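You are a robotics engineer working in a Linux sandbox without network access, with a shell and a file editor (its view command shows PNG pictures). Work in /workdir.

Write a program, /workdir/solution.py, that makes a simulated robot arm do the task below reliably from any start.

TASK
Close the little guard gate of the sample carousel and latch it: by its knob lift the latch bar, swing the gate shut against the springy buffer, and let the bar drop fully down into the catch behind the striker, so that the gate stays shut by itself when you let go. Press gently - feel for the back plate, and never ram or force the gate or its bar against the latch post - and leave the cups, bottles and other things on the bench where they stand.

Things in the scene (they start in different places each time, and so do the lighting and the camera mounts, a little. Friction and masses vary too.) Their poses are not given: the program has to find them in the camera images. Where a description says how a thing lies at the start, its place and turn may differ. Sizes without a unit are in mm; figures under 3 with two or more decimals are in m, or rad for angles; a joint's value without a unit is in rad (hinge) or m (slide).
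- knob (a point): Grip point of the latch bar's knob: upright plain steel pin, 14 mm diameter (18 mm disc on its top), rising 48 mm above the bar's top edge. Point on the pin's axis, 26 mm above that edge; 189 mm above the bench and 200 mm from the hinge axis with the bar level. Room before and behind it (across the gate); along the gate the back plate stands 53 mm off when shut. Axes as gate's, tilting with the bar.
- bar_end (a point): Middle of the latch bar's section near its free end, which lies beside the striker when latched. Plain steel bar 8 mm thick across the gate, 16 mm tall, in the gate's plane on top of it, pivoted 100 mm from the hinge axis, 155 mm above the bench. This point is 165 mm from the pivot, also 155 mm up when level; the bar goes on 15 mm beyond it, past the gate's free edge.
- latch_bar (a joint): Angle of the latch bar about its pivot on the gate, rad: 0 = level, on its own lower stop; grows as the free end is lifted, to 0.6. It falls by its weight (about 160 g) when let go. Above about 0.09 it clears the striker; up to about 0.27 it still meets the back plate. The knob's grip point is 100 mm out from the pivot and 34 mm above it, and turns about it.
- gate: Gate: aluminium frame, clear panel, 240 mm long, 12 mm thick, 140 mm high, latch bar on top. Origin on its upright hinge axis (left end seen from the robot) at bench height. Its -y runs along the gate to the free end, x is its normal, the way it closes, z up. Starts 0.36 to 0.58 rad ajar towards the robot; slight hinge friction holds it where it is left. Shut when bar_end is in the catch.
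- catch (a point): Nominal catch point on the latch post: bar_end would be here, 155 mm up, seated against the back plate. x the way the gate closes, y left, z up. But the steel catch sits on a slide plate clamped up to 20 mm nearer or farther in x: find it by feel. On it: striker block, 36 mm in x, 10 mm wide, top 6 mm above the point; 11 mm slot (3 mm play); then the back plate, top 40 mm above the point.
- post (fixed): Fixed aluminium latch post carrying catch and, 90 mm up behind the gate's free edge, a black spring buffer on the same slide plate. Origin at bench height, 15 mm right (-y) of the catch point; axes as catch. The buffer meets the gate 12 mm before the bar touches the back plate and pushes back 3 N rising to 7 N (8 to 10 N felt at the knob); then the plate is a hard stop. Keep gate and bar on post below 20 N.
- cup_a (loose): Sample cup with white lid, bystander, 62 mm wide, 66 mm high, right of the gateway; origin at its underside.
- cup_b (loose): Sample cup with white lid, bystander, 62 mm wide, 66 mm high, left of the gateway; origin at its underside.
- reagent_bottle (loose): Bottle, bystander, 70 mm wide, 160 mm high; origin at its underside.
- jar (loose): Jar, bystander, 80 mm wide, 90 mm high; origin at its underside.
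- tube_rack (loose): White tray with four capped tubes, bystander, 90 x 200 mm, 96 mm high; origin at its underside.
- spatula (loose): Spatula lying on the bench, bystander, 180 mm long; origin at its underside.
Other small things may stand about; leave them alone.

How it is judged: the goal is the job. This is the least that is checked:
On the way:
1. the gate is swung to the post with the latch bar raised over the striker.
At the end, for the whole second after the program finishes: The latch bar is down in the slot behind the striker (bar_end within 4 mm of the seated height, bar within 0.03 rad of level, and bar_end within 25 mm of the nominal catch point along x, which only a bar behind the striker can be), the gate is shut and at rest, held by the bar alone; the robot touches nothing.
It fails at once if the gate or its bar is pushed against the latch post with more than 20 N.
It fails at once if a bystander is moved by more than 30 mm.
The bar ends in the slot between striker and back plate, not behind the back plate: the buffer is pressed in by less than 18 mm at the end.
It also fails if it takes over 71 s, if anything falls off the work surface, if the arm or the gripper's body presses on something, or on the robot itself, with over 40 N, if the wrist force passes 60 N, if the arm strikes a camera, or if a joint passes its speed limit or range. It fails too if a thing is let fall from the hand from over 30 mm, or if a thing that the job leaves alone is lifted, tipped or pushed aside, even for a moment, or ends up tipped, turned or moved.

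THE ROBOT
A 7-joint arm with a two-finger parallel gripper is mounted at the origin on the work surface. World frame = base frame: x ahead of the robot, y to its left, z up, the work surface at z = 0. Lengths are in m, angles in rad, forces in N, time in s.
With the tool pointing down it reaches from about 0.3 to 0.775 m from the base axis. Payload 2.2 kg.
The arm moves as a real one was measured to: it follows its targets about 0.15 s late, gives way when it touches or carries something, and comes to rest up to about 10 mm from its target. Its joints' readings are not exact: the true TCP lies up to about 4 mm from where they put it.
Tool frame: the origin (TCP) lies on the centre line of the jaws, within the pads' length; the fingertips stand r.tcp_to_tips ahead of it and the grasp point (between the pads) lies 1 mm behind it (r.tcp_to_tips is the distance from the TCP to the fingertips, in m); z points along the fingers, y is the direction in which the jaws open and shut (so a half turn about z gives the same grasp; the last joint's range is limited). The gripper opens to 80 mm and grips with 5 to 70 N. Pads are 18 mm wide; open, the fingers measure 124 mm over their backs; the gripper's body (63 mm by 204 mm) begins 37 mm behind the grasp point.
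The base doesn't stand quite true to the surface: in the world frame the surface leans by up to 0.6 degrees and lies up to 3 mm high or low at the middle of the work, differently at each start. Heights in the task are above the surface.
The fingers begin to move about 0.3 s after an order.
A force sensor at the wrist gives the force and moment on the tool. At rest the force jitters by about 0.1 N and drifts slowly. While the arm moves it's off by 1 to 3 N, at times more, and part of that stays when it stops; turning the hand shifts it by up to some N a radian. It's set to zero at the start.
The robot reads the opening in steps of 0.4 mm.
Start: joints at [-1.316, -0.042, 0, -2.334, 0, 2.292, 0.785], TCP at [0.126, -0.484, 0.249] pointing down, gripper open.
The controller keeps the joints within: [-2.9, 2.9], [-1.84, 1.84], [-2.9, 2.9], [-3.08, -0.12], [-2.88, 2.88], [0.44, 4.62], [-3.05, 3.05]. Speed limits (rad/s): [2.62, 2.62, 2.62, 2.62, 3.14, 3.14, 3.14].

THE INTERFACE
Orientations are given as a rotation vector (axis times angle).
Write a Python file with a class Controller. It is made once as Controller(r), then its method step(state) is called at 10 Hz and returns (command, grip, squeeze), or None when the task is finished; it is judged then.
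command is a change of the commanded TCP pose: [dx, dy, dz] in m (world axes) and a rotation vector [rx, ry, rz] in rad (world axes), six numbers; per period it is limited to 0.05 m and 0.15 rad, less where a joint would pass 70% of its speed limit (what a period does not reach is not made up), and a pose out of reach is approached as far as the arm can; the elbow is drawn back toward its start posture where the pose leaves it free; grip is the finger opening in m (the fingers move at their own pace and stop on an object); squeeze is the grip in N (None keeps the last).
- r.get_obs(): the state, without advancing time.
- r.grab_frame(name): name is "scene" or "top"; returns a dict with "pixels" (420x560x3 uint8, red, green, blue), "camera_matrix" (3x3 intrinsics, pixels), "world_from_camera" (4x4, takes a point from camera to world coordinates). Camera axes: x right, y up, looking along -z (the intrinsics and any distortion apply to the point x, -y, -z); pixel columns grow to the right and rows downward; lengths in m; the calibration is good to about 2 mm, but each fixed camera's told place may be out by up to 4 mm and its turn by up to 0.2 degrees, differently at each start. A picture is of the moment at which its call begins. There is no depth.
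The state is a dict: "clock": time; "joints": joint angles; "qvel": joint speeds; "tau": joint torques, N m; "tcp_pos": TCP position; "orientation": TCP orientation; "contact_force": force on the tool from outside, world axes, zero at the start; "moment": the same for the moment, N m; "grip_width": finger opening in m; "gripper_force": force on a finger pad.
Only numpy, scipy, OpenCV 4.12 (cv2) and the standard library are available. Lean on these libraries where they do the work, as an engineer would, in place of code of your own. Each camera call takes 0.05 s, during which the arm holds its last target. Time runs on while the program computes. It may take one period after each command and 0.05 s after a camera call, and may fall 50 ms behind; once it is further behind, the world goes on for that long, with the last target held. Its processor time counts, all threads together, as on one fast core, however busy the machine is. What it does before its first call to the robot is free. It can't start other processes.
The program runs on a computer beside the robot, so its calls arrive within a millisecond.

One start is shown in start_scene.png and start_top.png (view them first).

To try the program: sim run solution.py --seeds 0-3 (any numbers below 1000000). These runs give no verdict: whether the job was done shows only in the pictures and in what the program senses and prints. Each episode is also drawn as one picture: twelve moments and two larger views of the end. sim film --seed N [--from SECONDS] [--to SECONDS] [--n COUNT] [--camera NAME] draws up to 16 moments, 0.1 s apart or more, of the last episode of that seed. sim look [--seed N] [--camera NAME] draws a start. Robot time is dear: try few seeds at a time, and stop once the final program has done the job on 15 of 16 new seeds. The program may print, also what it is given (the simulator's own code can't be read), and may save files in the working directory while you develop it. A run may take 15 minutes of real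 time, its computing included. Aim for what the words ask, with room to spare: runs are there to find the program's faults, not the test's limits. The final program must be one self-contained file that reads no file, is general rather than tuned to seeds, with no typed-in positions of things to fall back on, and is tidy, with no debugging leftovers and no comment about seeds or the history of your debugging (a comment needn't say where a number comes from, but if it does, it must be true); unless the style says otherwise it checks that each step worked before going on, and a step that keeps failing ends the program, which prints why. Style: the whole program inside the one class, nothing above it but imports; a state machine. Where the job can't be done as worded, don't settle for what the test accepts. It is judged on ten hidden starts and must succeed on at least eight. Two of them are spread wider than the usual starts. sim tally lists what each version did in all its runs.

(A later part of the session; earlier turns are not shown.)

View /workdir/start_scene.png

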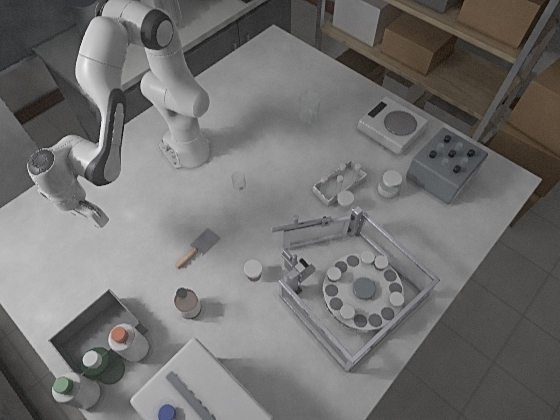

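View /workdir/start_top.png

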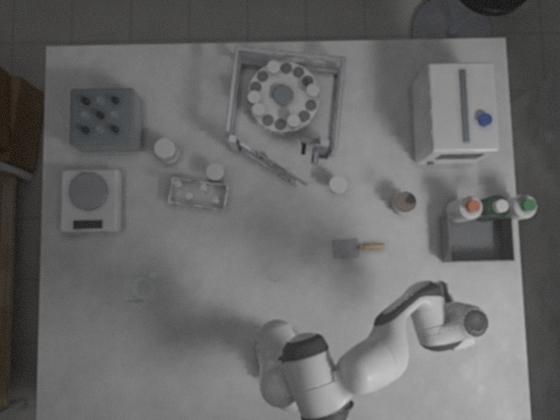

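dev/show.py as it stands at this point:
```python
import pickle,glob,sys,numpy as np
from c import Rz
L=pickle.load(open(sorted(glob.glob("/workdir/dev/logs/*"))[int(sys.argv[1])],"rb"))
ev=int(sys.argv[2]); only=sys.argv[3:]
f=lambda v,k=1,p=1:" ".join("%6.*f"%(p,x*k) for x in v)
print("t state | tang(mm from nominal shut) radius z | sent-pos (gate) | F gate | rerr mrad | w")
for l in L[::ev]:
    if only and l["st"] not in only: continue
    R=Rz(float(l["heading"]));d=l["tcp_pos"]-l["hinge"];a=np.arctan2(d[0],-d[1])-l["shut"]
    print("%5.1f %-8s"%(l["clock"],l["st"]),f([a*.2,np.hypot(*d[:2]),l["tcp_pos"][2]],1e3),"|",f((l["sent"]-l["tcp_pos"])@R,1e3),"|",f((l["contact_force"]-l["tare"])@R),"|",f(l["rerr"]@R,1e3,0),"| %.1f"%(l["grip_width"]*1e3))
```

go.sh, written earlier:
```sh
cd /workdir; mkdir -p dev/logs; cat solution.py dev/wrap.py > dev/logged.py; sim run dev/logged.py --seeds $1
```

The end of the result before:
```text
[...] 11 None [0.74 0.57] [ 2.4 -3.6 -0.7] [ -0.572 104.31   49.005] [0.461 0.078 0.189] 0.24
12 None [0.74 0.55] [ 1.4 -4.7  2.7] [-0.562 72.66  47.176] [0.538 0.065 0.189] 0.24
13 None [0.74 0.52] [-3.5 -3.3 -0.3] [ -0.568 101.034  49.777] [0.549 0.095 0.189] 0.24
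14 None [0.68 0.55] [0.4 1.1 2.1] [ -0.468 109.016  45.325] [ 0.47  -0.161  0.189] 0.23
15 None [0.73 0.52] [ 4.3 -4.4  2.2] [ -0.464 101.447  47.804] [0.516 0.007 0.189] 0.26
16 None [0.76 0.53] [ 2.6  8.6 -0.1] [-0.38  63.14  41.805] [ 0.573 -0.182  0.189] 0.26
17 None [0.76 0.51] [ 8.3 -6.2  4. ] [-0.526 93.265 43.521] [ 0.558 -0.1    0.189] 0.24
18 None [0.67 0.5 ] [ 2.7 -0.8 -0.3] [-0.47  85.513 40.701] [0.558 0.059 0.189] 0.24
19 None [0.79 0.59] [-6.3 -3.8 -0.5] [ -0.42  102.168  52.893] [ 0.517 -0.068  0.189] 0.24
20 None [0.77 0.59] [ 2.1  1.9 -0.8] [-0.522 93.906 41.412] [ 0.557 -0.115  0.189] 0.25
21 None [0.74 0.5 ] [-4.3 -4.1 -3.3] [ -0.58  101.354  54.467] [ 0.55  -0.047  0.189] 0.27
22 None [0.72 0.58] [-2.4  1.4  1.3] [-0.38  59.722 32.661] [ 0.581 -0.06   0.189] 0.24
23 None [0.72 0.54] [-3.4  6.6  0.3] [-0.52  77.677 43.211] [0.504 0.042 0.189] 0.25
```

```bash
cd /workdir; bash dev/go.sh 0; cd dev; python3 show.py -1 2
```

```text
seed 0: ran (44.97 s, 0.17 s of it while the program computed)
  peaks (forces smoothed over 0.04 s; joint_speed as a share of its limit): {'wrist_N': 22.94, 'joint_speed': 0.42}
  printed:
    gauge [ 8.91876303e-04 -3.47169284e-03  7.11933215e-05] 0.013608 [ 0.98898478 -2.50488856  0.2360485 ]
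seed 0 drawn, picture: /workdir/pics/film_25_0.png
1 run
t state | tang(mm from nominal shut) radius z | sent-pos (gate) | F gate | rerr mrad | w
  0.0 look      -98.4  762.1  248.3 |    0.0    0.0    0.0 |    0.0    0.0    0.0 |      0      0      0 | 80.5
  0.7 travel    -98.4  762.1  248.3 |    0.1    6.1    0.4 |   -0.3    0.0    0.1 |     -0      0     -7 | 80.5
  0.9 travel    -98.3  760.5  247.6 |   -0.1   22.7    2.4 |   -0.2   -0.9   -0.3 |      1      1    -24 | 80.1
  1.1 travel    -97.3  747.1  244.9 |   -3.4   38.7    7.3 |   -1.1    0.3   -0.2 |      4      8    -32 | 80.1
  1.3 travel    -96.6  720.5  246.3 |   -5.8   51.4    8.7 |   -0.7   -0.5   -0.4 |      3     11    -42 | 80.1
  1.5 travel    -96.2  682.8  249.7 |   -6.6   61.3    8.8 |   -0.0   -0.4   -0.5 |     -3     12    -51 | 80.1
  1.7 travel    -95.6  636.0  253.0 |   -7.5   68.1    9.4 |    1.2   -0.6    0.2 |     -6      9    -60 | 80.1
  1.9 travel    -95.2  582.3  257.0 |   -7.7   71.9    9.6 |    0.6   -0.2    0.2 |     -7      6    -66 | 80.1
  2.1 travel    -95.0  524.3  261.7 |   -7.0   72.6    9.0 |    0.4   -0.8   -0.5 |     -9      3    -68 | 80.1
  2.3 travel    -95.0  464.9  266.7 |   -5.8   70.7    8.3 |   -1.1    0.3    1.4 |    -10     -2    -67 | 80.1
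  2.5 travel    -96.0  407.3  269.7 |   -2.6   66.7    9.2 |   -1.0    0.1   -0.4 |    -11    -11    -62 | 80.1
  2.7 travel    -97.7  354.2  277.3 |    1.1   61.2    4.9 |   -1.0   -0.5   -0.3 |    -13    -26    -55 | 80.1
  2.9 travel    -99.3  306.2  283.6 |    3.8   52.5    1.5 |   -0.5   -1.1    0.5 |     -9    -36    -46 | 80.1
  3.1 travel    -99.7  264.3  285.8 |    4.0   40.0    1.4 |   -1.8   -0.1    0.3 |      7    -32    -36 | 80.1
  3.3 travel    -99.5  232.1  287.4 |    3.5   25.9    1.1 |   -0.6   -0.4    0.7 |     19    -24    -24 | 80.1
  3.5 travel    -99.1  210.8  288.2 |    2.9   10.7    0.8 |   -1.2   -0.7   -0.1 |     20    -19     -6 | 80.1
  3.7 descend   -98.5  201.5  288.3 |    3.0    2.3   -2.1 |   -1.1   -0.8   -0.3 |     18    -16      5 | 80.1
  3.9 descend   -97.2  201.5  287.0 |    2.1    2.9   -9.6 |   -0.8   -1.0   -0.1 |     15    -12      6 | 80.1
  4.1 descend   -98.0  201.6  280.5 |    3.4    3.6  -17.5 |   -0.9   -1.2    1.4 |      8     -0      5 | 80.1
  4.3 descend   -99.4  201.8  268.7 |    5.9    4.5  -23.7 |   -0.6   -1.5    0.6 |     -4     21      4 | 80.1
  4.5 descend   -98.0  201.0  251.7 |    5.3    4.2  -25.9 |   -1.7   -0.4   -0.9 |     -8     28      2 | 80.1
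  4.7 descend   -97.0  200.4  231.6 |    4.6    3.8  -22.9 |   -0.2   -1.9   -0.7 |     -8     27      2 | 80.1
  4.9 descend   -96.4  200.0  213.8 |    4.1    3.4  -18.5 |   -0.5   -1.2    0.2 |     -7     22      1 | 80.1
  5.1 descend   -96.2  199.9  199.7 |    3.8    3.2  -12.8 |   -0.5   -1.4   -1.1 |     -6     16      0 | 80.1
  5.3 descend   -95.9  199.7  190.2 |    3.3    3.0   -5.6 |   -0.2   -1.3   -0.1 |     -5     12      0 | 80.1
  5.5 descend   -95.6  199.5  186.4 |    2.7    2.6   -0.8 |   -1.2   -1.1   -0.1 |     -3      8     -0 | 80.1
  5.7 descend   -95.2  199.2  186.4 |    1.9    2.0    0.1 |   -1.0   -1.0    0.3 |     -2      6      0 | 80.1
  5.9 descend   -95.1  199.1  186.5 |    1.3    1.6    1.2 |   -1.0   -1.0    0.2 |     -3      5      0 | 80.1
  6.1 descend   -95.0  199.1  186.4 |    0.6    1.2    2.2 |   -1.1   -1.0    0.3 |     -3      5      0 | 80.1
  6.3 descend   -94.9  199.1  186.4 |    0.0    0.9    3.3 |   -0.9   -1.2   -0.0 |     -3      4      0 | 80.1
  6.5 descend   -94.9  199.2  186.4 |   -0.6    0.6    4.4 |   -1.2   -1.1    0.1 |     -4      4      1 | 80.1
  6.7 descend   -94.8  199.2  186.6 |   -1.3    0.2    5.1 |   -0.8   -1.0   -0.2 |     -4      3      1 | 80.1
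  6.9 descend   -94.5  199.0  187.8 |   -2.3   -0.3    4.5 |   -1.1   -1.0    0.2 |     -3      1      1 | 80.1
  7.1 descend   -95.0  199.4  188.5 |   -2.5   -0.2    4.1 |   -1.1   -1.1    0.1 |     -3     -1      1 | 80.1
  7.3 gauge     -95.7  199.9  188.8 |   -2.0    0.2    3.8 |    0.0    0.0    0.0 |     -4     -1      1 | 80.1
  7.5 gauge     -96.1  200.2  189.0 |   -1.6    0.5    3.6 |    0.6   -0.0    0.2 |     -4     -1      1 | 80.1
  7.7 gauge     -96.1  200.2  189.0 |   -1.6    0.5    3.6 |    0.5    0.2   -0.2 |     -4     -2      1 | 73.7
  7.9 gauge     -96.1  200.3  189.0 |   -1.6    0.6    3.6 |    0.5    0.1    0.1 |     -5     -2      1 | 54.4
  8.1 gauge     -96.1  200.3  189.0 |   -1.6    0.6    3.6 |    0.5    0.2    0.2 |     -5     -2      1 | 34.4
  8.3 gauge     -95.5  203.3  189.0 |   -2.2    3.6    3.7 |    0.9   -1.4   -0.0 |     -7     -2     -3 | 14.4
  8.5 gauge     -95.5  203.5  189.1 |   -2.2    3.8    3.5 |    0.8   -2.6    0.5 |     -6     -3     -3 | 13.6
  8.7 gauge     -95.5  203.5  189.1 |   -2.2    3.8    3.5 |    1.1   -2.6    0.3 |     -6     -3     -3 | 13.6
  8.9 gauge     -95.5  203.5  189.1 |   -2.2    3.8    3.5 |    0.9   -2.5    0.3 |     -6     -4     -3 | 13.6
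  9.1 gauge     -95.5  203.5  189.1 |   -2.2    3.8    3.5 |    1.1   -2.5    0.2 |     -6     -4     -3 | 13.6
  9.3 gauge     -95.5  203.5  189.1 |   -2.2    3.8    3.6 |    1.2   -2.2    0.5 |     -6     -4     -3 | 13.6
  9.5 gauge     -95.5  203.5  189.1 |   -2.2    3.8    3.6 |    1.1   -2.5    0.5 |     -6     -4     -3 | 13.6
  9.7 gauge     -95.5  203.5  189.1 |   -2.2    3.8    3.6 |    0.9   -2.7    0.4 |     -6     -4     -3 | 13.6
  9.9 gauge     -95.5  200.0  189.1 |   -2.2    3.8    3.6 |    1.0   -2.5    0.2 |     -7     -4     -3 | 13.6
 10.1 unpinch   -95.5  200.0  189.1 |   -2.2    3.8    3.6 |    1.1   -2.6    0.7 |     -7     -4     -3 | 13.6
 10.3 unpinch   -96.1  199.0  189.1 |   -1.6    2.8    3.5 |    0.1   -0.2   -0.2 |     -7     -4     -1 | 20.0
 10.5 unpinch   -97.3  197.2  189.1 |   -0.4    1.0    3.5 |    0.5    0.5    0.4 |     -7     -4      4 | 39.3
 10.7 unpinch   -96.9  197.8  189.1 |   -0.8    1.6    3.5 |    0.7    0.2    0.4 |     -7     -4      2 | 57.8
 10.9 unpinch   -97.0  197.7  189.1 |   -0.7    1.5    3.5 |    0.5    0.1    0.2 |     -7     -4      2 | 60.1
 11.1 unpinch   -97.0  197.7  189.1 |   -0.7    1.5    3.5 |    0.4    0.3    0.2 |     -7     -4      2 | 60.1
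 11.3 turn      -97.0  197.7  189.1 |   -0.5    1.9    3.5 |    0.5    0.1    0.2 |     -7     -4    -36 | 60.1
 11.5 turn      -97.4  197.1  189.1 |    0.2    1.4    3.5 |    0.4   -0.1   -0.5 |     -7     -5   -142 | 60.1
 11.7 turn      -97.5  196.9  189.1 |    0.8    0.7    3.5 |    0.7   -0.8    0.8 |     -6     -5   -241 | 60.1
 11.9 turn      -96.9  197.8  189.1 |    0.5    1.3    3.4 |   -0.3   -1.7    0.4 |     -6     -5   -307 | 60.1
 12.1 turn      -96.5  198.3  189.1 |    0.1    1.5    3.3 |    0.7   -0.8   -0.1 |     -6     -6   -337 | 60.1
 12.3 turn      -96.1  198.6  189.2 |   -0.3    1.5    3.2 |   -0.2   -1.3   -0.0 |     -5     -6   -330 | 60.1
 12.5 turn      -95.9  199.0  189.2 |   -0.8    1.5    3.1 |   -1.1   -1.4    0.7 |     -6     -6   -289 | 60.1
 12.7 turn      -95.6  199.3  189.2 |   -1.3    1.5    3.1 |    0.4   -3.5   -0.0 |     -6     -6   -227 | 60.1
 12.9 turn      -95.5  199.6  189.2 |   -1.8    1.5    3.0 |    0.9   -3.1    0.2 |     -6     -6   -143 | 60.1
 13.1 turn      -95.4  199.7  189.2 |   -2.2    1.4    2.9 |    1.7   -2.2    0.2 |     -5     -5    -42 | 60.1
 13.3 turn      -95.4  199.7  189.2 |   -2.7    1.3    2.8 |    1.1   -2.9    0.0 |     -4     -4     30 | 60.1
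 13.5 turn      -95.5  199.7  189.1 |   -2.9    1.2    2.9 |    1.4   -2.9    0.2 |     -4     -3     45 | 60.1
 13.7 turn      -95.7  199.9  188.8 |   -3.0    1.3    3.2 |    1.7   -2.9    0.1 |     -3     -2     44 | 60.1
 13.9 turn      -95.8  200.1  188.7 |   -3.1    1.5    3.4 |    1.6   -3.2    0.4 |     -2     -1     41 | 60.1
 14.1 turn      -95.8  200.3  188.7 |   -3.3    1.8    3.6 |    1.5   -2.9    0.3 |     -0      0     39 | 60.1
 14.3 turn      -96.0  200.3  188.8 |   -3.4    2.0    3.5 |    1.5   -3.5    0.3 |      1      1     37 | 60.1
 14.5 turn      -96.1  200.3  189.0 |   -3.4    2.1    3.4 |    1.7   -3.1    0.4 |      1      1     34 | 60.1
 14.7 turn      -96.3  200.1  189.0 |   -3.2    2.0    3.3 |    1.7   -3.2    0.4 |      1      1     28 | 60.1
 14.9 grasp     -96.5  200.0  189.0 |   -3.1    1.8    3.4 |    0.0    0.0    0.0 |      1      1     22 | 60.1
 15.1 grasp     -96.5  200.0  189.0 |   -3.1    1.8    3.4 |    0.0    0.1    0.3 |      1      1     17 | 60.1
 15.3 grasp     -96.5  200.0  189.0 |   -3.1    1.8    3.4 |    0.3    0.0    0.4 |      1      1     16 | 53.7
 15.5 grasp     -96.5  200.0  189.0 |   -3.1    1.8    3.4 |    0.3   -0.0    0.4 |      1      1     16 | 34.4
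 15.7 grasp     -96.2  200.1  189.1 |   -3.3    1.9    3.2 |    1.0    0.5    0.0 |      2      0     16 | 14.4
 15.9 grasp     -96.3  200.1  189.1 |   -3.2    1.9    3.2 |    0.6    0.4    0.1 |      2      0     16 | 13.6
 16.1 grasp     -96.3  200.1  189.1 |   -3.2    1.9    3.2 |    1.0    0.3   -0.2 |      2      0     16 | 13.6
 16.3 grasp     -96.3  200.1  189.1 |   -3.2    1.9    3.2 |    0.9    0.1    0.2 |      2      0     16 | 13.6
 16.5 grasp     -96.4  200.1  189.1 |   -3.2    1.9    3.2 |    0.6    0.1    0.1 |      2      0     16 | 13.6
 16.7 grasp     -96.3  200.1  189.1 |   -3.2    1.9    3.2 |    0.8    0.4    0.1 |      2      0     16 | 13.6
 16.9 grasp     -96.3  200.1  189.1 |   -3.2    1.9    3.2 |    0.7    0.5   -0.0 |      2      0     16 | 13.6
 17.1 lift      -96.3  200.1  189.1 |   -3.2    2.3    4.4 |    0.8    0.2   -0.0 |     14      0     16 | 13.6
 17.3 lift      -96.4  200.0  189.2 |   -3.2    3.1    6.9 |    0.6   -1.7   -0.1 |     38      0     13 | 13.6
 17.5 lift      -96.4  199.8  189.6 |   -3.1    3.8    9.9 |    0.3   -4.0   -0.1 |     58     -3      6 | 13.6
 17.7 lift      -97.9  199.1  191.8 |   -1.7    4.1   11.4 |   -0.3   -3.2   -0.4 |     62     -8      3 | 13.6
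 17.9 lift      -98.6  197.7  195.8 |   -0.9    3.8   10.4 |    0.6   -1.5   -1.5 |     57     -7      1 | 13.6
 18.1 lift      -99.7  196.3  199.5 |    0.1    3.5    9.2 |    0.3   -0.2   -2.2 |     53     -6     -0 | 13.6
 18.3 lift     -101.0  194.8  202.9 |    1.4    3.1    7.7 |    1.2    0.6   -4.2 |     50     -5     -2 | 13.6
 18.5 lift     -102.1  193.4  206.0 |    2.4    2.9    6.2 |    1.4    1.3   -4.4 |     48     -6     -3 | 13.6
 18.7 lift     -102.2  192.5  207.8 |    2.4    1.9    3.8 |    0.8    0.3   -3.1 |     21     -4     -4 | 13.6
 18.9 lift     -102.2  192.2  208.3 |    2.4    1.7    2.5 |    0.1    0.8   -2.1 |      8     -2     -5 | 13.6
 19.1 lift     -102.2  192.3  208.1 |    2.4    1.8    2.0 |    0.2    0.3   -1.7 |      5     -2     -5 | 13.6
 19.3 lift     -102.2  192.4  207.9 |    2.4    1.9    1.6 |    0.1    0.1   -1.3 |      4     -2     -4 | 13.6
 19.5 lift     -102.2  192.5  207.6 |    2.4    2.0    1.2 |    0.0   -0.4   -0.8 |      3     -2     -4 | 13.6
 19.7 lift     -102.2  192.6  207.5 |    2.4    2.1    0.9 |   -0.0   -0.2   -0.6 |      3     -2     -3 | 13.6
 19.9 swing    -102.1  192.7  207.3 |    8.2    2.0    0.7 |    0.3   -0.9   -0.2 |      2     -2    -33 | 13.6
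 20.1 swing     -99.4  192.6  207.6 |   11.4    1.8   -0.0 |   -0.1   -1.0   -0.4 |     -2     -6    -57 | 13.6
 20.3 swing     -94.1  192.8  207.4 |   12.1    2.0   -0.3 |   -0.1   -1.7    0.7 |     -5     -6    -63 | 13.6
 20.5 swing     -88.1  192.9  207.5 |   12.2    2.2   -0.8 |   -0.5   -2.0    0.9 |     -6     -3    -60 | 13.6
 20.7 swing     -82.2  192.9  207.6 |   12.4    2.3   -1.4 |    0.3   -1.5    0.4 |     -8     -1    -56 | 13.6
 20.9 swing     -76.4  193.0  207.7 |   12.6    2.5   -2.0 |    0.5   -1.8    0.9 |     -9      2    -53 | 13.6
 21.1 swing     -70.6  193.1  207.7 |   12.9    2.6   -2.6 |    1.0   -2.3    1.3 |    -10      4    -50 | 13.6
 21.3 swing     -64.9  193.2  207.7 |   13.3    2.8   -3.1 |    1.1   -1.8    1.7 |    -10      7    -48 | 13.6
 21.5 swing     -59.2  193.3  207.7 |   13.7    2.9   -3.7 |    1.1   -2.9    1.5 |    -11      9    -46 | 13.6
 21.7 swing     -53.3  193.4  207.7 |   13.9    3.1   -4.2 |    1.0   -2.4    1.5 |    -11     10    -45 | 13.6
 21.9 swing     -47.2  193.7  207.5 |   13.9    3.4   -4.4 |    1.7   -3.3    3.1 |     -9      9    -43 | 13.6
 22.1 feel      -41.2  193.9  207.2 |    9.1    4.0   -4.6 |    2.1   -3.8    3.3 |     -7      7    -16 | 13.6
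 22.3 feel      -38.0  194.2  206.8 |    7.6    4.4   -4.3 |    1.7   -4.0    3.2 |     -6      7     -8 | 13.6
 22.5 feel      -36.6  194.2  206.8 |    7.8    4.4   -4.5 |    1.4   -4.1    2.5 |     -5      6     -7 | 13.6
 22.7 feel      -35.0  194.3  206.7 |    7.9    4.5   -4.5 |    1.7   -4.4    2.9 |     -4      4     -7 | 13.6
 22.9 feel      -33.4  194.4  206.5 |    7.8    4.7   -4.5 |    2.3   -3.3    2.8 |     -3      3     -7 | 13.6
 23.1 feel      -31.8  194.4  206.5 |    7.9    4.7   -4.5 |    1.3   -4.5    3.3 |     -3      3     -7 | 13.6
 23.3 feel      -30.1  194.5  206.4 |    7.9    4.8   -4.5 |    1.7   -4.3    2.9 |     -2      2     -7 | 13.6
 23.5 feel      -28.5  194.5  206.4 |    7.9    4.9   -4.5 |    1.8   -4.6    2.8 |     -2      2     -7 | 13.6
 23.7 feel      -26.9  194.6  206.4 |    7.9    5.0   -4.4 |    1.1   -4.4    2.6 |     -2      1     -7 | 13.6
 23.9 feel      -25.3  194.6  206.4 |    7.9    5.0   -4.4 |    1.6   -4.1    2.8 |     -1      1     -7 | 13.6
 24.1 feel      -23.7  194.7  206.3 |    7.9    5.1   -4.4 |    1.3   -4.0    2.5 |     -1      1     -7 | 13.6
 24.3 feel      -22.1  194.7  206.3 |    8.0    5.1   -4.4 |    2.1   -4.2    3.1 |     -1      1     -7 | 13.6
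 24.5 feel      -20.5  194.7  206.3 |    8.0    5.2   -4.4 |    1.7   -4.6    3.1 |     -1      0     -7 | 13.6
 24.7 feel      -18.9  194.8  206.3 |    8.0    5.2   -4.4 |    1.4   -4.1    2.9 |     -1      0     -7 | 13.6
 24.9 feel      -17.2  194.8  206.3 |    8.0    5.3   -4.4 |    1.8   -4.4    2.6 |     -1      0     -7 | 13.6
 25.1 feel      -15.7  194.8  206.3 |    8.0    5.3   -4.4 |    2.1   -4.2    2.8 |     -1      0     -7 | 13.6
 25.3 feel      -14.0  194.9  206.4 |    8.0    5.4   -4.4 |    2.0   -4.9    2.7 |     -1      0     -7 | 13.6
 25.5 feel      -12.4  194.9  206.3 |    8.1    5.4   -4.4 |    2.1   -4.2    2.7 |     -1      0     -7 | 13.6
 25.7 feel      -10.8  194.9  206.4 |    8.1    5.4   -4.4 |    1.7   -4.6    3.0 |     -0      0     -7 | 13.6
 25.9 feel       -9.2  194.9  206.4 |    8.1    5.5   -4.4 |    1.9   -4.6    2.9 |     -1     -0     -7 | 13.6
 26.1 feel       -7.6  195.0  206.4 |    8.1    5.5   -4.4 |    1.8   -4.9    3.4 |     -1     -0     -7 | 13.6
 26.3 feel       -6.0  195.0  206.4 |    8.1    5.6   -4.4 |    1.7   -4.7    2.7 |     -1     -0     -7 | 13.6
 26.5 feel       -4.4  195.0  206.4 |    8.1    5.6   -4.4 |    2.2   -4.7    2.9 |     -1     -0     -7 | 13.6
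 26.7 feel       -2.8  195.1  206.4 |    8.1    5.7   -4.4 |    1.9   -4.3    2.9 |     -1     -0     -7 | 13.6
 26.9 feel       -1.1  195.1  206.4 |    8.2    5.7   -4.5 |    1.2   -4.8    2.7 |     -1     -0     -7 | 13.6
 27.1 feel        0.5  195.1  206.4 |    8.2    5.7   -4.5 |    2.2   -4.7    2.8 |     -1     -0     -7 | 13.6
 27.3 feel        2.1  195.1  206.4 |    8.2    5.8   -4.5 |    2.1   -4.5    2.9 |     -1     -0     -7 | 13.6
 27.5 feel        3.7  195.2  206.4 |    8.2    5.8   -4.5 |    1.8   -4.4    3.2 |     -1     -0     -7 | 13.6
 27.7 feel        5.3  195.2  206.4 |    8.2    5.9   -4.5 |    1.5   -4.7    2.7 |     -1     -0     -7 | 13.6
 27.9 feel        6.9  195.2  206.4 |    8.2    5.9   -4.6 |    1.7   -5.2    3.0 |     -1     -0     -7 | 13.6
 28.1 feel        8.5  195.2  206.4 |    8.2    6.0   -4.6 |    2.0   -4.9    3.1 |     -2     -0     -7 | 13.6
 28.3 feel       10.2  195.3  206.4 |    8.3    6.0   -4.6 |    1.5   -4.6    2.4 |     -2     -0     -7 | 13.6
 28.5 feel       10.6  195.5  206.0 |    9.4    6.2   -4.2 |   -0.0   -4.7    3.4 |     -2      1     -8 | 13.6
 28.7 feel       10.7  195.5  205.9 |   10.9    6.1   -3.9 |   -0.8   -4.5    2.9 |     -2      2     -9 | 13.6
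 28.9 feel       11.5  195.5  205.8 |   11.8    6.1   -3.6 |   -1.8   -4.5    3.2 |     -2      3     -9 | 13.6
 29.1 feel       12.5  195.6  205.8 |   12.4    6.1   -3.4 |   -2.0   -4.5    3.0 |     -2      4     -9 | 13.6
 29.3 feel       13.5  195.5  205.8 |   13.0    6.0   -3.2 |   -2.7   -4.9    3.1 |     -3      5     -9 | 13.6
 29.5 feel       14.4  195.5  205.8 |   13.7    6.0   -3.0 |   -3.5   -4.5    3.3 |     -3      6     -8 | 13.6
 29.7 feel       15.3  195.5  205.9 |   14.4    5.9   -2.8 |   -3.6   -4.3    2.2 |     -3      6     -8 | 13.6
 29.9 feel       16.2  195.5  205.9 |   15.1    5.9   -2.6 |   -4.2   -4.3    2.7 |     -3      7     -7 | 13.6
 30.1 feel       17.1  195.4  205.9 |   15.7    5.8   -2.5 |   -4.6   -4.7    2.8 |     -3      8     -8 | 13.6
 30.3 feel       18.0  195.4  206.0 |   16.5    5.7   -2.4 |   -4.7   -3.9    2.6 |     -3      8     -8 | 13.6
 30.5 feel       18.5  195.4  205.9 |   17.6    5.6   -2.2 |   -6.2   -3.5    2.4 |     -3     10     -7 | 13.6
 30.7 feel       18.5  195.3  205.9 |   19.1    5.4   -2.0 |   -7.7   -3.8    3.1 |     -3     11     -7 | 13.6
 30.9 feel       18.6  195.3  205.9 |   20.6    5.2   -1.8 |   -8.9   -3.4    3.5 |     -3     13     -6 | 13.6
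 31.1 feel       18.6  195.2  205.9 |   22.2    5.0   -1.7 |  -10.0   -3.2    3.4 |     -3     14     -7 | 13.6
 31.3 feel       18.7  195.2  205.9 |   23.7    4.7   -1.5 |  -11.1   -2.8    3.1 |     -3     15     -7 | 13.6
 31.5 feel       18.7  195.1  205.9 |   25.2    4.5   -1.3 |  -12.7   -2.4    3.6 |     -3     17     -7 | 13.6
 31.7 feel       18.7  195.0  205.9 |   26.8    4.2   -1.2 |  -13.4   -2.5    3.5 |     -2     18     -8 | 13.6
 31.9 feel       18.8  195.0  206.0 |   28.3    3.9   -1.0 |  -14.4   -2.2    3.4 |     -1     19     -9 | 13.6
 32.1 hold       18.8  194.9  206.0 |   28.3    3.9   -1.0 |  -15.2   -2.1    3.6 |     -0     21     -1 | 13.6
 32.3 hold       18.8  194.9  206.0 |   28.3    3.9   -1.0 |  -15.5   -2.3    3.7 |     -0     21      1 | 13.6
 32.5 hold       18.8  194.9  206.0 |   28.3    3.8   -1.0 |  -15.3   -2.5    3.7 |     -0     21      2 | 13.6
 32.7 hold       18.8  194.9  206.0 |   28.3    3.9   -1.0 |  -15.0   -2.2    3.6 |      0     21      2 | 13.6
 32.9 hold       18.8  194.9  206.0 |   28.3    3.8   -1.0 |  -14.8   -2.2    3.8 |      0     21      2 | 13.6
 33.1 hold       18.8  194.9  206.0 |   28.3    3.9   -1.0 |  -15.1   -2.2    3.6 |      0     21      2 | 13.6
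 33.3 lower      18.8  194.9  206.0 |   28.3    3.0   -2.4 |  -15.0   -2.5    3.8 |    -16     21      2 | 13.6
 33.5 lower      18.8  195.0  205.8 |   28.3    2.3   -3.9 |  -15.9   -2.2    4.7 |    -23     21      2 | 13.6
 33.7 lower      18.8  195.6  204.5 |   28.4    2.1   -4.5 |  -16.2   -2.9    5.1 |    -24     20      4 | 13.6
 33.9 lower      18.8  196.3  202.9 |   28.5    2.1   -4.9 |  -17.0   -2.5    5.0 |    -24     19      4 | 13.6
 34.1 lower      18.8  197.2  200.9 |   28.6    2.3   -4.7 |  -17.9   -2.2    4.5 |    -23     18      4 | 13.6
 34.3 lower      18.8  198.0  199.1 |   28.7    2.4   -4.6 |  -18.1   -1.9    4.8 |    -21     17      4 | 13.6
 34.5 lower      18.8  198.7  197.3 |   28.8    2.4   -4.4 |  -17.8   -1.7    4.5 |    -20     15      5 | 13.6
 34.7 lower      18.8  199.3  195.7 |   29.0    2.4   -4.3 |  -17.2   -1.8    5.2 |    -19     13      5 | 13.6
 34.9 lower      18.7  199.9  193.9 |   29.1    2.4   -4.1 |  -17.2   -1.3    4.6 |    -18     12      6 | 13.6
 35.1 lower      18.7  200.5  192.3 |   29.2    2.3   -4.0 |  -16.4   -2.2    3.9 |    -17      9      7 | 13.6
 35.3 lower      18.7  201.0  190.8 |   29.3    2.3   -3.9 |  -16.7   -2.5    4.3 |    -17      8      7 | 13.6
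 35.5 lower      18.8  201.4  189.5 |   29.3    2.5   -3.0 |  -20.2   -1.6    7.5 |     -5      6      7 | 13.6
 35.7 lower      18.8  201.3  189.5 |   29.2    2.5   -3.2 |  -20.2   -1.1    8.1 |      4      4      8 | 13.6
 35.9 lower      18.8  201.3  189.5 |   29.3    2.5   -3.4 |  -20.1   -1.1    8.0 |      4      4      8 | 13.6
 36.1 lower      18.8  201.3  189.5 |   29.2    2.5   -3.6 |  -20.1   -1.1    7.8 |      4      4      8 | 13.6
 36.3 lower      18.8  201.3  189.5 |   29.3    2.5   -3.8 |  -20.4   -1.3    8.2 |      4      4      8 | 13.6
 36.5 lower      18.8  201.3  189.5 |   29.3    2.5   -4.0 |  -20.2   -1.3    8.0 |      4      4      8 | 13.6
 36.7 lower      18.8  201.3  189.5 |   29.2    2.5   -4.2 |  -20.3   -1.3    7.9 |      4      4      8 | 13.6
 36.9 ease       18.8  201.3  189.5 |   28.4    2.6   -4.3 |  -20.5   -1.5    7.9 |      4      4     12 | 13.6
 37.1 ease       18.8  201.3  189.5 |   26.8    2.8   -4.3 |  -20.1   -1.3    8.1 |      4      4     20 | 13.6
 37.3 ease       18.8  201.3  189.5 |   25.2    3.1   -4.3 |  -20.1   -1.1    8.1 |      4      4     28 | 13.6
 37.5 ease       18.7  201.4  189.4 |   23.6    3.3   -4.3 |  -19.4   -0.8    8.4 |      5      4     35 | 13.6
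 37.7 ease       18.7  201.4  189.4 |   22.0    3.5   -4.2 |  -18.4   -1.4    9.0 |      5      4     38 | 13.6
 37.9 ease       18.7  201.4  189.4 |   20.4    3.6   -4.2 |  -17.8   -1.5    9.3 |      5      4     41 | 13.6
 38.1 ease       18.6  201.4  189.3 |   18.8    3.8   -4.1 |  -16.8   -1.4    9.5 |      6      4     44 | 13.6
 38.3 ease       18.6  201.4  189.3 |   17.3    4.0   -4.1 |  -15.7   -1.8   10.0 |      6      4     47 | 13.6
 38.5 ease       18.5  201.4  189.3 |   15.7    4.1   -4.1 |  -14.8   -1.9   10.5 |      6      4     49 | 13.6
 38.7 ease       18.5  201.4  189.2 |   14.1    4.2   -4.0 |  -13.7   -2.0   10.0 |      5      2     52 | 13.6
 38.9 ease       18.4  201.5  189.2 |   12.5    4.4   -4.0 |  -12.2   -1.9   10.0 |      5     -1     55 | 13.6
 39.1 ease       18.4  201.5  189.2 |   10.9    4.4   -4.0 |  -10.6   -1.9    9.8 |      4     -4     58 | 13.6
 39.3 ease       18.4  201.5  189.2 |    9.3    4.6   -4.0 |   -9.5   -2.1    9.1 |      4     -7     60 | 13.6
 39.5 ease       18.3  201.5  189.2 |    7.7    4.7   -4.0 |   -8.1   -2.3    9.2 |      4    -11     61 | 13.6
 39.7 ease       18.2  201.6  189.1 |    6.2    4.8   -4.0 |   -6.8   -2.5    9.1 |      4    -14     61 | 13.6
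 39.9 ease       17.5  201.6  189.1 |    5.3    4.8   -4.0 |   -6.2   -2.7    8.9 |      4    -15     61 | 13.6
 40.1 ease       16.6  201.6  189.1 |    4.5    4.8   -4.0 |   -5.3   -2.5    8.0 |      4    -17     61 | 13.6
 40.3 ease       16.6  201.6  189.1 |    2.9    4.8   -3.9 |   -4.1   -2.3    8.3 |      4    -20     61 | 13.6
 40.5 ease       16.5  201.5  189.1 |    1.3    4.8   -3.9 |   -2.2   -2.1    7.6 |      4    -24     61 | 13.6
 40.7 ease       16.5  201.5  189.0 |   -0.3    4.7   -3.8 |   -0.9   -1.3    6.8 |      4    -27     61 | 13.6
 40.9 ease       16.4  201.4  189.0 |   -1.9    4.7   -3.8 |    0.0   -1.8    6.9 |      4    -31     61 | 13.6
 41.1 release    16.4  201.4  188.9 |   -1.8    4.6   -3.8 |    1.3   -2.2    7.2 |      4    -34     53 | 13.6
 41.3 release    16.4  201.4  188.9 |   -1.8    4.6   -3.7 |    1.5   -1.9    6.7 |      4    -36     50 | 13.6
 41.5 release    13.3  199.4  184.6 |    1.3    2.6    0.6 |    1.4   -0.8   -0.2 |      8    -34     39 | 29.1
 41.7 release    13.3  199.3  184.2 |    1.3    2.6    1.0 |    1.4   -0.8    0.4 |      8    -36     36 | 44.2
 41.9 release    13.3  199.3  184.2 |    1.2    2.6    1.0 |    1.1   -0.6    0.6 |      8    -36     35 | 45.0
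 42.1 release    13.3  199.4  184.2 |    1.2    2.6    1.0 |    1.4   -0.4    0.5 |      8    -36     35 | 45.0
 42.3 withdraw   13.3  199.4  184.2 |    1.2    2.6    2.1 |    1.4   -0.7    0.5 |      8    -36     35 | 45.0
 42.5 withdraw   13.4  199.3  184.2 |    1.2    2.6   10.5 |    1.2   -0.7    0.4 |      8    -36     35 | 45.0
 42.7 withdraw   14.3  199.4  187.3 |    0.2    2.7   22.9 |    1.8   -1.4   -0.0 |      8    -42     35 | 45.0
 42.9 withdraw   18.2  199.6  201.6 |   -3.6    2.9   28.4 |    2.1   -0.1   -0.8 |      7    -66     34 | 45.0
 43.1 withdraw   19.0  199.6  221.3 |   -4.4    2.8   29.4 |    1.7   -0.0    0.9 |      7    -75     33 | 45.0
 43.3 withdraw   18.8  199.4  242.9 |   -4.2    2.6   25.7 |    1.7   -1.6    0.6 |      8    -77     33 | 45.0
 43.5 withdraw   18.4  199.2  262.0 |   -3.8    2.5   18.9 |    1.8   -1.0    0.0 |      9    -76     32 | 45.0
 43.7 withdraw   18.0  199.1  275.5 |   -3.4    2.4    8.6 |    2.1   -1.4    0.8 |     10    -75     32 | 45.0
```

View /workdir/pics/film_25_0.png

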